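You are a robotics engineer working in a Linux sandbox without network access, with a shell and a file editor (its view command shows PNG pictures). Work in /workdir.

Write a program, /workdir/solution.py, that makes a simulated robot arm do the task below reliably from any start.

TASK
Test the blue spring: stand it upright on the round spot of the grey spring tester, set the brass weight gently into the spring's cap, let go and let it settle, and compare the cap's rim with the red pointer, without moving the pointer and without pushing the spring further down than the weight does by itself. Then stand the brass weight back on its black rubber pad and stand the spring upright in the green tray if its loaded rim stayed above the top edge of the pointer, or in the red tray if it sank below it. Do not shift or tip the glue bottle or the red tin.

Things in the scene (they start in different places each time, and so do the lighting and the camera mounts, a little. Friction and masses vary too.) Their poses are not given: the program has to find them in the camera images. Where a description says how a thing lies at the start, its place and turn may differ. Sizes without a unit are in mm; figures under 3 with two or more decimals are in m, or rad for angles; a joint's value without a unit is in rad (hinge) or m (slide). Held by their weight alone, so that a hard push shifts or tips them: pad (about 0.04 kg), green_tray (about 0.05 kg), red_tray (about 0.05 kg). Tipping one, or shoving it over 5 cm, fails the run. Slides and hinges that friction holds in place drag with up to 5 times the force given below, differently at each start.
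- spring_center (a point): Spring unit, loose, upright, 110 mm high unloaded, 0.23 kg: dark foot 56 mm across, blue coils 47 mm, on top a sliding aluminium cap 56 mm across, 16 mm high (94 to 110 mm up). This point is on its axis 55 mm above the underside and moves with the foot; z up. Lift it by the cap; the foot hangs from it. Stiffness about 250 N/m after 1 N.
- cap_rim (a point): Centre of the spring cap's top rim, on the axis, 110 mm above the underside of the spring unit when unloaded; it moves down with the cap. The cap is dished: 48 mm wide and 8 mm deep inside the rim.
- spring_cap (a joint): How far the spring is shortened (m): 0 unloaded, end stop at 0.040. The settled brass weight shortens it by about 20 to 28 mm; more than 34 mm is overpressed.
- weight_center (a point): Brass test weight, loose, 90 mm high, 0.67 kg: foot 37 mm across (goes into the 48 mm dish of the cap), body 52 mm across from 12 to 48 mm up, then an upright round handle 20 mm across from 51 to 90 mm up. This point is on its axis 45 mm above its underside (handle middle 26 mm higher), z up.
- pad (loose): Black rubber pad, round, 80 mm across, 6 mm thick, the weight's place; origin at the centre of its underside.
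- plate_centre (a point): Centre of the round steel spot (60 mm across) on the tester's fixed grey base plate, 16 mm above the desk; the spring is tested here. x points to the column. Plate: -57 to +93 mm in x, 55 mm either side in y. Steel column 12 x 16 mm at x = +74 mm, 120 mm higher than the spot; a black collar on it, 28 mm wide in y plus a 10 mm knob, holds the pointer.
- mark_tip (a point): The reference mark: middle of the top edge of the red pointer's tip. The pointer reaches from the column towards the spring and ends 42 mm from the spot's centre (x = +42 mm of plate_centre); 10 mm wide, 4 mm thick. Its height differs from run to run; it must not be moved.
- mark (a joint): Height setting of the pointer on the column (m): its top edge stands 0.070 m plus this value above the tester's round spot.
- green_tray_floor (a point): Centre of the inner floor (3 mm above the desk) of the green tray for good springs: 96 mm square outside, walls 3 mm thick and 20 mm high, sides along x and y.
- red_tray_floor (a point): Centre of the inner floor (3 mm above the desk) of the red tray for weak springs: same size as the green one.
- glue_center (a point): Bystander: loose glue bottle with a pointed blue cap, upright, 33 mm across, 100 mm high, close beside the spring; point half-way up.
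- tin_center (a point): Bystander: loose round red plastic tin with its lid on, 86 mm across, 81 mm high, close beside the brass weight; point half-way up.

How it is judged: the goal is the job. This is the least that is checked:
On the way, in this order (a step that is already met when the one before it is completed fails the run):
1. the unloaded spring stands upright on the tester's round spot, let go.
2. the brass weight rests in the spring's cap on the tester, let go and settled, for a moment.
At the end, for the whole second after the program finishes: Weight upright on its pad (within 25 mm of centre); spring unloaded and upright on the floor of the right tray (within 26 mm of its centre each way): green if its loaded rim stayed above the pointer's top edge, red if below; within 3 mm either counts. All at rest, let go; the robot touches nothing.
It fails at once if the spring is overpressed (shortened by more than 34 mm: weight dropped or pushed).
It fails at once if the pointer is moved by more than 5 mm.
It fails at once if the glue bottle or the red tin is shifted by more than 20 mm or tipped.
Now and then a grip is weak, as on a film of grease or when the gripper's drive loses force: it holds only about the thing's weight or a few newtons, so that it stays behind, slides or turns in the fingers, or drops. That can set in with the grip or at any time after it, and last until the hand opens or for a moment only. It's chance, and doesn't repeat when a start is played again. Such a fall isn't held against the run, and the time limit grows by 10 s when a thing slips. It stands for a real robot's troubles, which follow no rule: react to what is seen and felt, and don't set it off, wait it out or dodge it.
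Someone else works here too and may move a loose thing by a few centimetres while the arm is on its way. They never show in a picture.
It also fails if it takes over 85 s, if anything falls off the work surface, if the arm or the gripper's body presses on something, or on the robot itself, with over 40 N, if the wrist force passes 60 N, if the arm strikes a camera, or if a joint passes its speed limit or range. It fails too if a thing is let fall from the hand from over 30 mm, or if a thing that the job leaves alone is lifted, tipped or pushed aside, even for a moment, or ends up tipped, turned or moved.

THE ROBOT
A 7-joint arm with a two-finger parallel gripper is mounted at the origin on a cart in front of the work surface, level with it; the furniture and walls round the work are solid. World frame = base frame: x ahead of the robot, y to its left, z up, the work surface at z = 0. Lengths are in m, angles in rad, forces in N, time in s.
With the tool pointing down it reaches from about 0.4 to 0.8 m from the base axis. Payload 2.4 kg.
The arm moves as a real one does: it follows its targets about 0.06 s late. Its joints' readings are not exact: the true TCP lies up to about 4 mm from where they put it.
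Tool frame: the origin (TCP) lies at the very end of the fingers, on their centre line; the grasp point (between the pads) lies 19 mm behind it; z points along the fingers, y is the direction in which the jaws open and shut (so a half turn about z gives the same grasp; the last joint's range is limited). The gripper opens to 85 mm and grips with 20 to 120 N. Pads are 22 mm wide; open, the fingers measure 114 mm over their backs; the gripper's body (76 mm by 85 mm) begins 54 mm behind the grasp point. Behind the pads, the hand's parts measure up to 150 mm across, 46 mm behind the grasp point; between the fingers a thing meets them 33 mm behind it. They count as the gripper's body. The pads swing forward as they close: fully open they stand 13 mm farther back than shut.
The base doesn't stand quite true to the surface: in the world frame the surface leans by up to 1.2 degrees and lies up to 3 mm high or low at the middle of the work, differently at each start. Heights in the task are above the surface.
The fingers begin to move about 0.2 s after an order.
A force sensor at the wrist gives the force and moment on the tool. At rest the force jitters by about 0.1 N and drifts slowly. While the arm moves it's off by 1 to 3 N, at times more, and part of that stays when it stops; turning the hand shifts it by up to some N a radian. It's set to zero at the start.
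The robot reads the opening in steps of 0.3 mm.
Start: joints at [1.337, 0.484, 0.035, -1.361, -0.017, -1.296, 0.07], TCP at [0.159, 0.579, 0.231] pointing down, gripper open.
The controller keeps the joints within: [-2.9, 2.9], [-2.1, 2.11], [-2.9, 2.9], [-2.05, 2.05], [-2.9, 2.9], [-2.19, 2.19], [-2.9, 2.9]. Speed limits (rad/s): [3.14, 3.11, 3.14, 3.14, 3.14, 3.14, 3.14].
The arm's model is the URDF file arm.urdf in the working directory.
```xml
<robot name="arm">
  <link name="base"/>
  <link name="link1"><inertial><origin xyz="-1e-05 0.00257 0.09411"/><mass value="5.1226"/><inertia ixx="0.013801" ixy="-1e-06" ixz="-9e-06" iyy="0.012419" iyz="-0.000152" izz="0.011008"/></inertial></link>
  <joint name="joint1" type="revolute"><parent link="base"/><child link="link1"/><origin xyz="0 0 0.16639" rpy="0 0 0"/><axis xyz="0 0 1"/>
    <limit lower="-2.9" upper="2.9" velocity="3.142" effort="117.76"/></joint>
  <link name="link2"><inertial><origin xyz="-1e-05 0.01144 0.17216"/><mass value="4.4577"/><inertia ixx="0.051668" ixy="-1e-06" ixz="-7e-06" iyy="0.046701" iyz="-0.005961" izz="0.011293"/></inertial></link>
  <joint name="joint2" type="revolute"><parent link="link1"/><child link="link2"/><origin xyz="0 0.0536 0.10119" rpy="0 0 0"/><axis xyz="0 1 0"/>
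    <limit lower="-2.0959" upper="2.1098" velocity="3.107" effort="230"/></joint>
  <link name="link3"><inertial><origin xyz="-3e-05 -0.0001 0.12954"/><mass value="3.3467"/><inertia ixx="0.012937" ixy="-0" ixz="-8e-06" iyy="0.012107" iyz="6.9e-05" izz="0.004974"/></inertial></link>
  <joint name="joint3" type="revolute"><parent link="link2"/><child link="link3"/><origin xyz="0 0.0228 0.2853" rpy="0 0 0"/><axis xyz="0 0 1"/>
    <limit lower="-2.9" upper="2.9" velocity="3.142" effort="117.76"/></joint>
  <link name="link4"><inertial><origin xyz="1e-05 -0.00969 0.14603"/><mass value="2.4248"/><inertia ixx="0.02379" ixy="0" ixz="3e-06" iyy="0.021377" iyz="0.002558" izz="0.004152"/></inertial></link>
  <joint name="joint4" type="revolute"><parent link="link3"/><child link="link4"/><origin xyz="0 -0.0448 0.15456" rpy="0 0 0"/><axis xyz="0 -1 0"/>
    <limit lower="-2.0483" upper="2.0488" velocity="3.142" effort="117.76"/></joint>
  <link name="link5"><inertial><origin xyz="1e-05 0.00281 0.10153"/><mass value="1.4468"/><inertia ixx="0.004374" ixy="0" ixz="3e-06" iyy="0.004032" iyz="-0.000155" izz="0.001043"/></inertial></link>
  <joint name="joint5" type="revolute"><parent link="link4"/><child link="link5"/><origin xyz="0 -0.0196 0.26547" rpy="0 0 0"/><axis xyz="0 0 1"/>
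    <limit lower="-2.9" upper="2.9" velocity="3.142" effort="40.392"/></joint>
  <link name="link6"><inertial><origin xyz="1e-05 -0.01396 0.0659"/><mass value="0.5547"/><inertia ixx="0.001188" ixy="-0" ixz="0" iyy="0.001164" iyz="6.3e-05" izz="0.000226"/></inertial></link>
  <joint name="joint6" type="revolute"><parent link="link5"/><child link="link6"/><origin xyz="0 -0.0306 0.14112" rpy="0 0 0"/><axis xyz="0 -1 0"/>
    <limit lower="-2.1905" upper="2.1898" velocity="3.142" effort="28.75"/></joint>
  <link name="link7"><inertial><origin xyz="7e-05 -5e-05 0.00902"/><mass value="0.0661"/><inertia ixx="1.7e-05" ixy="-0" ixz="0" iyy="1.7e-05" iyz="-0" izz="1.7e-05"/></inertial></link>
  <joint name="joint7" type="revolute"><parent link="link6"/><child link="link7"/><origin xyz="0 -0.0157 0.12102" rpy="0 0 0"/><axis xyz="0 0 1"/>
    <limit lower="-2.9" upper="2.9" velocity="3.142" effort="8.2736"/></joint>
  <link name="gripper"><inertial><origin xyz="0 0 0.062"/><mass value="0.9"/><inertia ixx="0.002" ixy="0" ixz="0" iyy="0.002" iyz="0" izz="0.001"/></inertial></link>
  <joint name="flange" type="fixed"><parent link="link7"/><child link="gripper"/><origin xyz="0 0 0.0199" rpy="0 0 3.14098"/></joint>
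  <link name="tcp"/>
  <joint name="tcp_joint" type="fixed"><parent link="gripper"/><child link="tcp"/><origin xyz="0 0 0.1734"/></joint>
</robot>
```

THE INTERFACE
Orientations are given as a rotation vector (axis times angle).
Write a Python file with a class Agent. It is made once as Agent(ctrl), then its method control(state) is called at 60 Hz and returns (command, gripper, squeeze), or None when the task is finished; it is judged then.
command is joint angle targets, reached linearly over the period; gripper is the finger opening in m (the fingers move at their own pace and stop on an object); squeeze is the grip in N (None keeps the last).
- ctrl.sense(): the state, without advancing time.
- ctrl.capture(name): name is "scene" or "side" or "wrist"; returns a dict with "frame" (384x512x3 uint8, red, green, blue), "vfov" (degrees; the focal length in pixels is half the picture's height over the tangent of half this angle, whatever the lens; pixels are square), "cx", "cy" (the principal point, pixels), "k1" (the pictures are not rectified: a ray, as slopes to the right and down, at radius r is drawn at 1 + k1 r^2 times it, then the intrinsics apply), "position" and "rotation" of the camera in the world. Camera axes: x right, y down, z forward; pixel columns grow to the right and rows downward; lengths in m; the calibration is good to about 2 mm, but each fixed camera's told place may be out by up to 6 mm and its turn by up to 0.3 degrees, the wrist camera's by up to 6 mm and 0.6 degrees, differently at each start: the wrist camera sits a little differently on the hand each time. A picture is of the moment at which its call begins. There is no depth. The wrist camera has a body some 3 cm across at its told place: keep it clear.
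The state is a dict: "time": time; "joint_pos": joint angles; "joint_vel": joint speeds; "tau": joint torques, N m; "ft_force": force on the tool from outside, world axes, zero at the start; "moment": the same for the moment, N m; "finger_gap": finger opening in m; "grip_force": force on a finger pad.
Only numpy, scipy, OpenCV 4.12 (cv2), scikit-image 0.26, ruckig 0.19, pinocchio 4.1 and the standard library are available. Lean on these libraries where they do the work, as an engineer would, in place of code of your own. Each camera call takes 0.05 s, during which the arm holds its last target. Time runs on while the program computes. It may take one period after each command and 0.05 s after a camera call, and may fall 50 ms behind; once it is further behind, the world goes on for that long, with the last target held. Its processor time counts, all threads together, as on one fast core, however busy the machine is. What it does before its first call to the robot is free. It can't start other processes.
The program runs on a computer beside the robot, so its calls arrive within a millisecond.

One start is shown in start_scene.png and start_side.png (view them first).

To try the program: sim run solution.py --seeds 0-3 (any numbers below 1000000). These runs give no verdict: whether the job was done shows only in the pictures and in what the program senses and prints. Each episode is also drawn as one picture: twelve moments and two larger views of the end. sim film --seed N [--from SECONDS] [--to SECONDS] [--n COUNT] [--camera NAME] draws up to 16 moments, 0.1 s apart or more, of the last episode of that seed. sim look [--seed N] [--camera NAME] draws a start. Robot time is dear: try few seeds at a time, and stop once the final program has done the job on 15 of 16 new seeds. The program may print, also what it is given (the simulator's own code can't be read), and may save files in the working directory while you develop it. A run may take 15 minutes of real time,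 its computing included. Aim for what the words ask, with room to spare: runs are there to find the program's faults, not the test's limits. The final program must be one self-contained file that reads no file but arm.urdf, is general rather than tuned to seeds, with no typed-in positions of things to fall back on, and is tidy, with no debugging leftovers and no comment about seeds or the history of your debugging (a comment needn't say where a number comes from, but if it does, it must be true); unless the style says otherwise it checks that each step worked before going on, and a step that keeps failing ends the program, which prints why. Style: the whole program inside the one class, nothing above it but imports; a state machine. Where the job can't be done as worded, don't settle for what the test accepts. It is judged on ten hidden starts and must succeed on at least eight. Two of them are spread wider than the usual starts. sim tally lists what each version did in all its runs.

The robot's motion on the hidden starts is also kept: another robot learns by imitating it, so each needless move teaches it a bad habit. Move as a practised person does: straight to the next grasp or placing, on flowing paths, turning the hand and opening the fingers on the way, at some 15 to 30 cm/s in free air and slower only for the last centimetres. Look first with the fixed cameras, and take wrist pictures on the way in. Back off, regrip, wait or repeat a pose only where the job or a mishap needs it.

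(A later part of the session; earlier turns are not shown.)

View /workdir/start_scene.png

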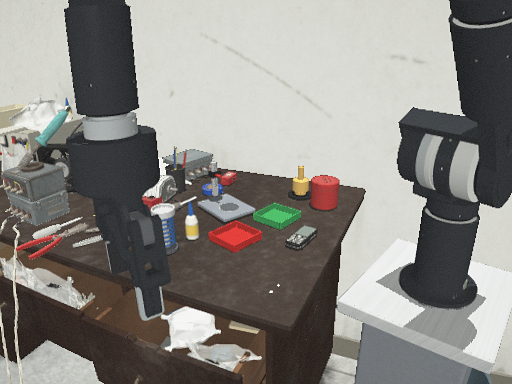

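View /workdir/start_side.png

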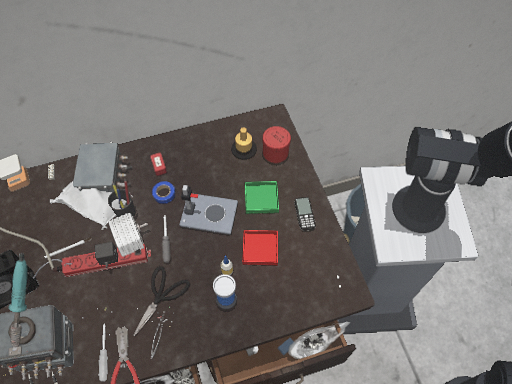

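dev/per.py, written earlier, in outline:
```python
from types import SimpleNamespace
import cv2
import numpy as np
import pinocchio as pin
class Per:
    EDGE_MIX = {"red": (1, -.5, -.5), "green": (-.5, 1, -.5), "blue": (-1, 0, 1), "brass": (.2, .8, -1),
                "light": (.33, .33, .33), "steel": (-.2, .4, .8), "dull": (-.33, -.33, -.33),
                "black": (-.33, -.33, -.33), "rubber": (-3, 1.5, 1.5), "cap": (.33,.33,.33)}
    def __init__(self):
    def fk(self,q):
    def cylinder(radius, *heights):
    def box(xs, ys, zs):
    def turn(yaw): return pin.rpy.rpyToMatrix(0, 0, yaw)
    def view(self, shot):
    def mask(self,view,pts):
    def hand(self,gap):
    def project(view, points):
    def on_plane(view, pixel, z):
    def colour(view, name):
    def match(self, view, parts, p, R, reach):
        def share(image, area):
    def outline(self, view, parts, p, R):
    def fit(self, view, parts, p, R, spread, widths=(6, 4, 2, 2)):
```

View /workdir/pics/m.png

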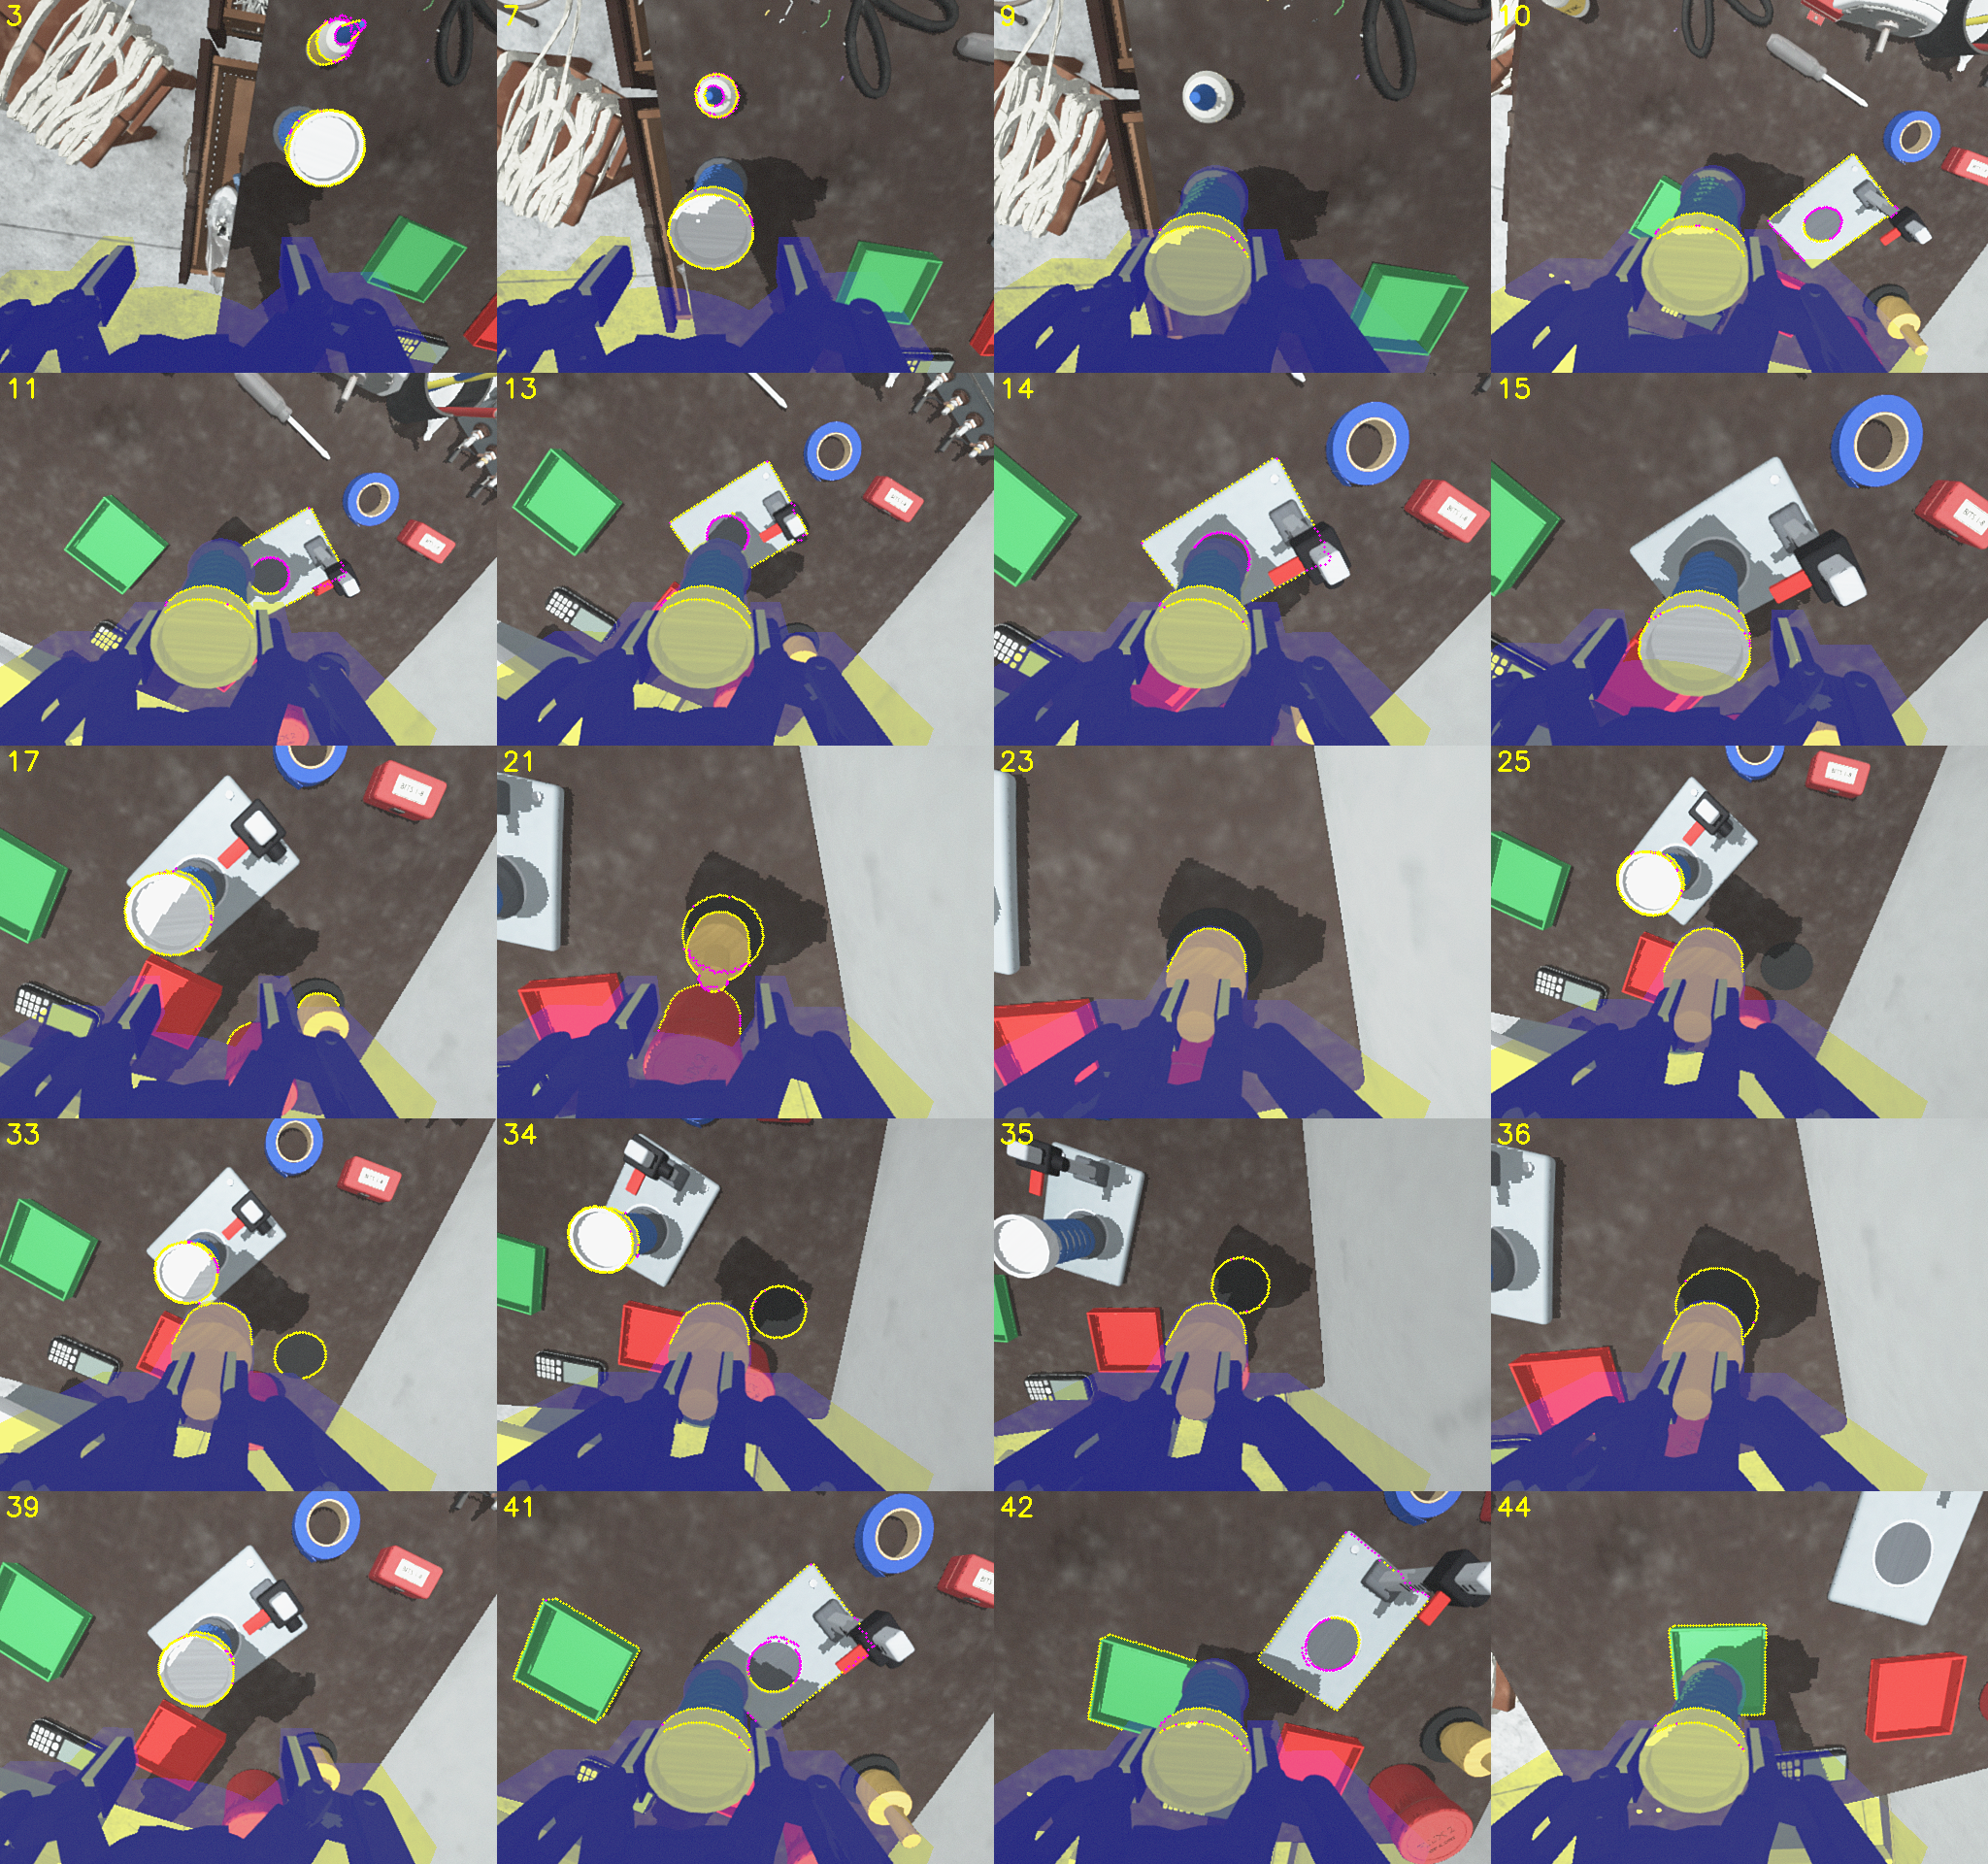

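```bash
cd /workdir; cat > dev/t2.py <<'E'
import sys; sys.path.insert(0,'dev')
from per import *
import pickle,time
np.set_printoptions(precision=1,suppress=True,linewidth=200)
P=Per(); out=[]
for s,i,pt,yaw in ((0,42,(.581,-.069,-.003),-13.4),(0,44,(.581,-.069,-.003),-13.4),(2,11,(.51,-.115,-.005),-11.6)):
    log,pics=pickle.load(open(f'data/p{s}.pkl','rb'))
    dc,sup=P.pads(P.view(pics[1]),P.fk(pics[1]['st']['joint_pos']),.0854)
    p=pics[i]; v=P.view(p); T=P.fk(p['st']['joint_pos']); v.p=v.p-T.rotation@dc; R=P.turn(np.radians(yaw))
    r=P.fit(v,[(P.cylinder(.03,.016),'dull')],np.array(pt),R,[.005,.005,1e-5,1e-4,1e-4,1e-4]); print(r.p*1e3,r.support,R.T@(v.p-r.p)*1e3)
    x,y=np.meshgrid(np.arange(-.07,.11,.0003),np.arange(-.07,.07,.0003))
    g=P.project(v,np.stack([x,y,0*x+.016],-1)@R.T+r.p).astype(np.float32); o=cv2.remap(p['frame'][:,:,::-1].copy(),g[...,0],g[...,1],cv2.INTER_CUBIC)
    f=lambda a,b:(round((a+.07)/.0003),round((b+.07)/.0003))
    cv2.rectangle(o,f(-.057,-.055),f(.093,.055),(0,0,255)); cv2.circle(o,f(0,0),100,(0,0,255)); out.append(o)
    A=lambda n,a,b:np.mean([l[n] for l in log if a<l['time']<b],0)
    t={q['tag'].strip():q['st']['time'] for q in pics}; t1=pics[28]['st']['time']; t2=pics[30]['st']['time']
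    M=A('moment',t1-.25,t1)-A('moment',t2-.3,t2); F=A('ft_force',t1-.25,t1)-A('ft_force',t2-.3,t2); T=P.fk(pics[28]['st']['joint_pos']); M=T.rotation.T@M
    print('F',F,'offset mm',-M[1]/-F[2]*1e3,M[0]/-F[2]*1e3, 'q4',min(l['joint_pos'][3] for l in log))
cv2.imwrite('pics/m.png',np.hstack(out))
E
python dev/t2.py
```

View /workdir/pics/m.png

```text
[579.2 -68.2  -3. ] 0.2833333333333333 [ -0.6 110.5 281.9]
F [ 0.2 -0.  -6.7] offset mm 0.1923014644383212 0.7405622958018173 q4 -1.8982722774457819
[580.  -68.8  -3. ] 0.25833333333333336 [-63.5 145.6 283.1]
F [ 0.2 -0.  -6.7] offset mm 0.1923014644383212 0.7405622958018173 q4 -1.8982722774457819
[ 509.9 -118.3   -5. ] 0.3163265306122449 [ 85.5  15.2 358. ]
F [ 0.1  0.3 -6.5] offset mm -0.909850711727439 1.751991752181049 q4 -2.0487099379803277
```

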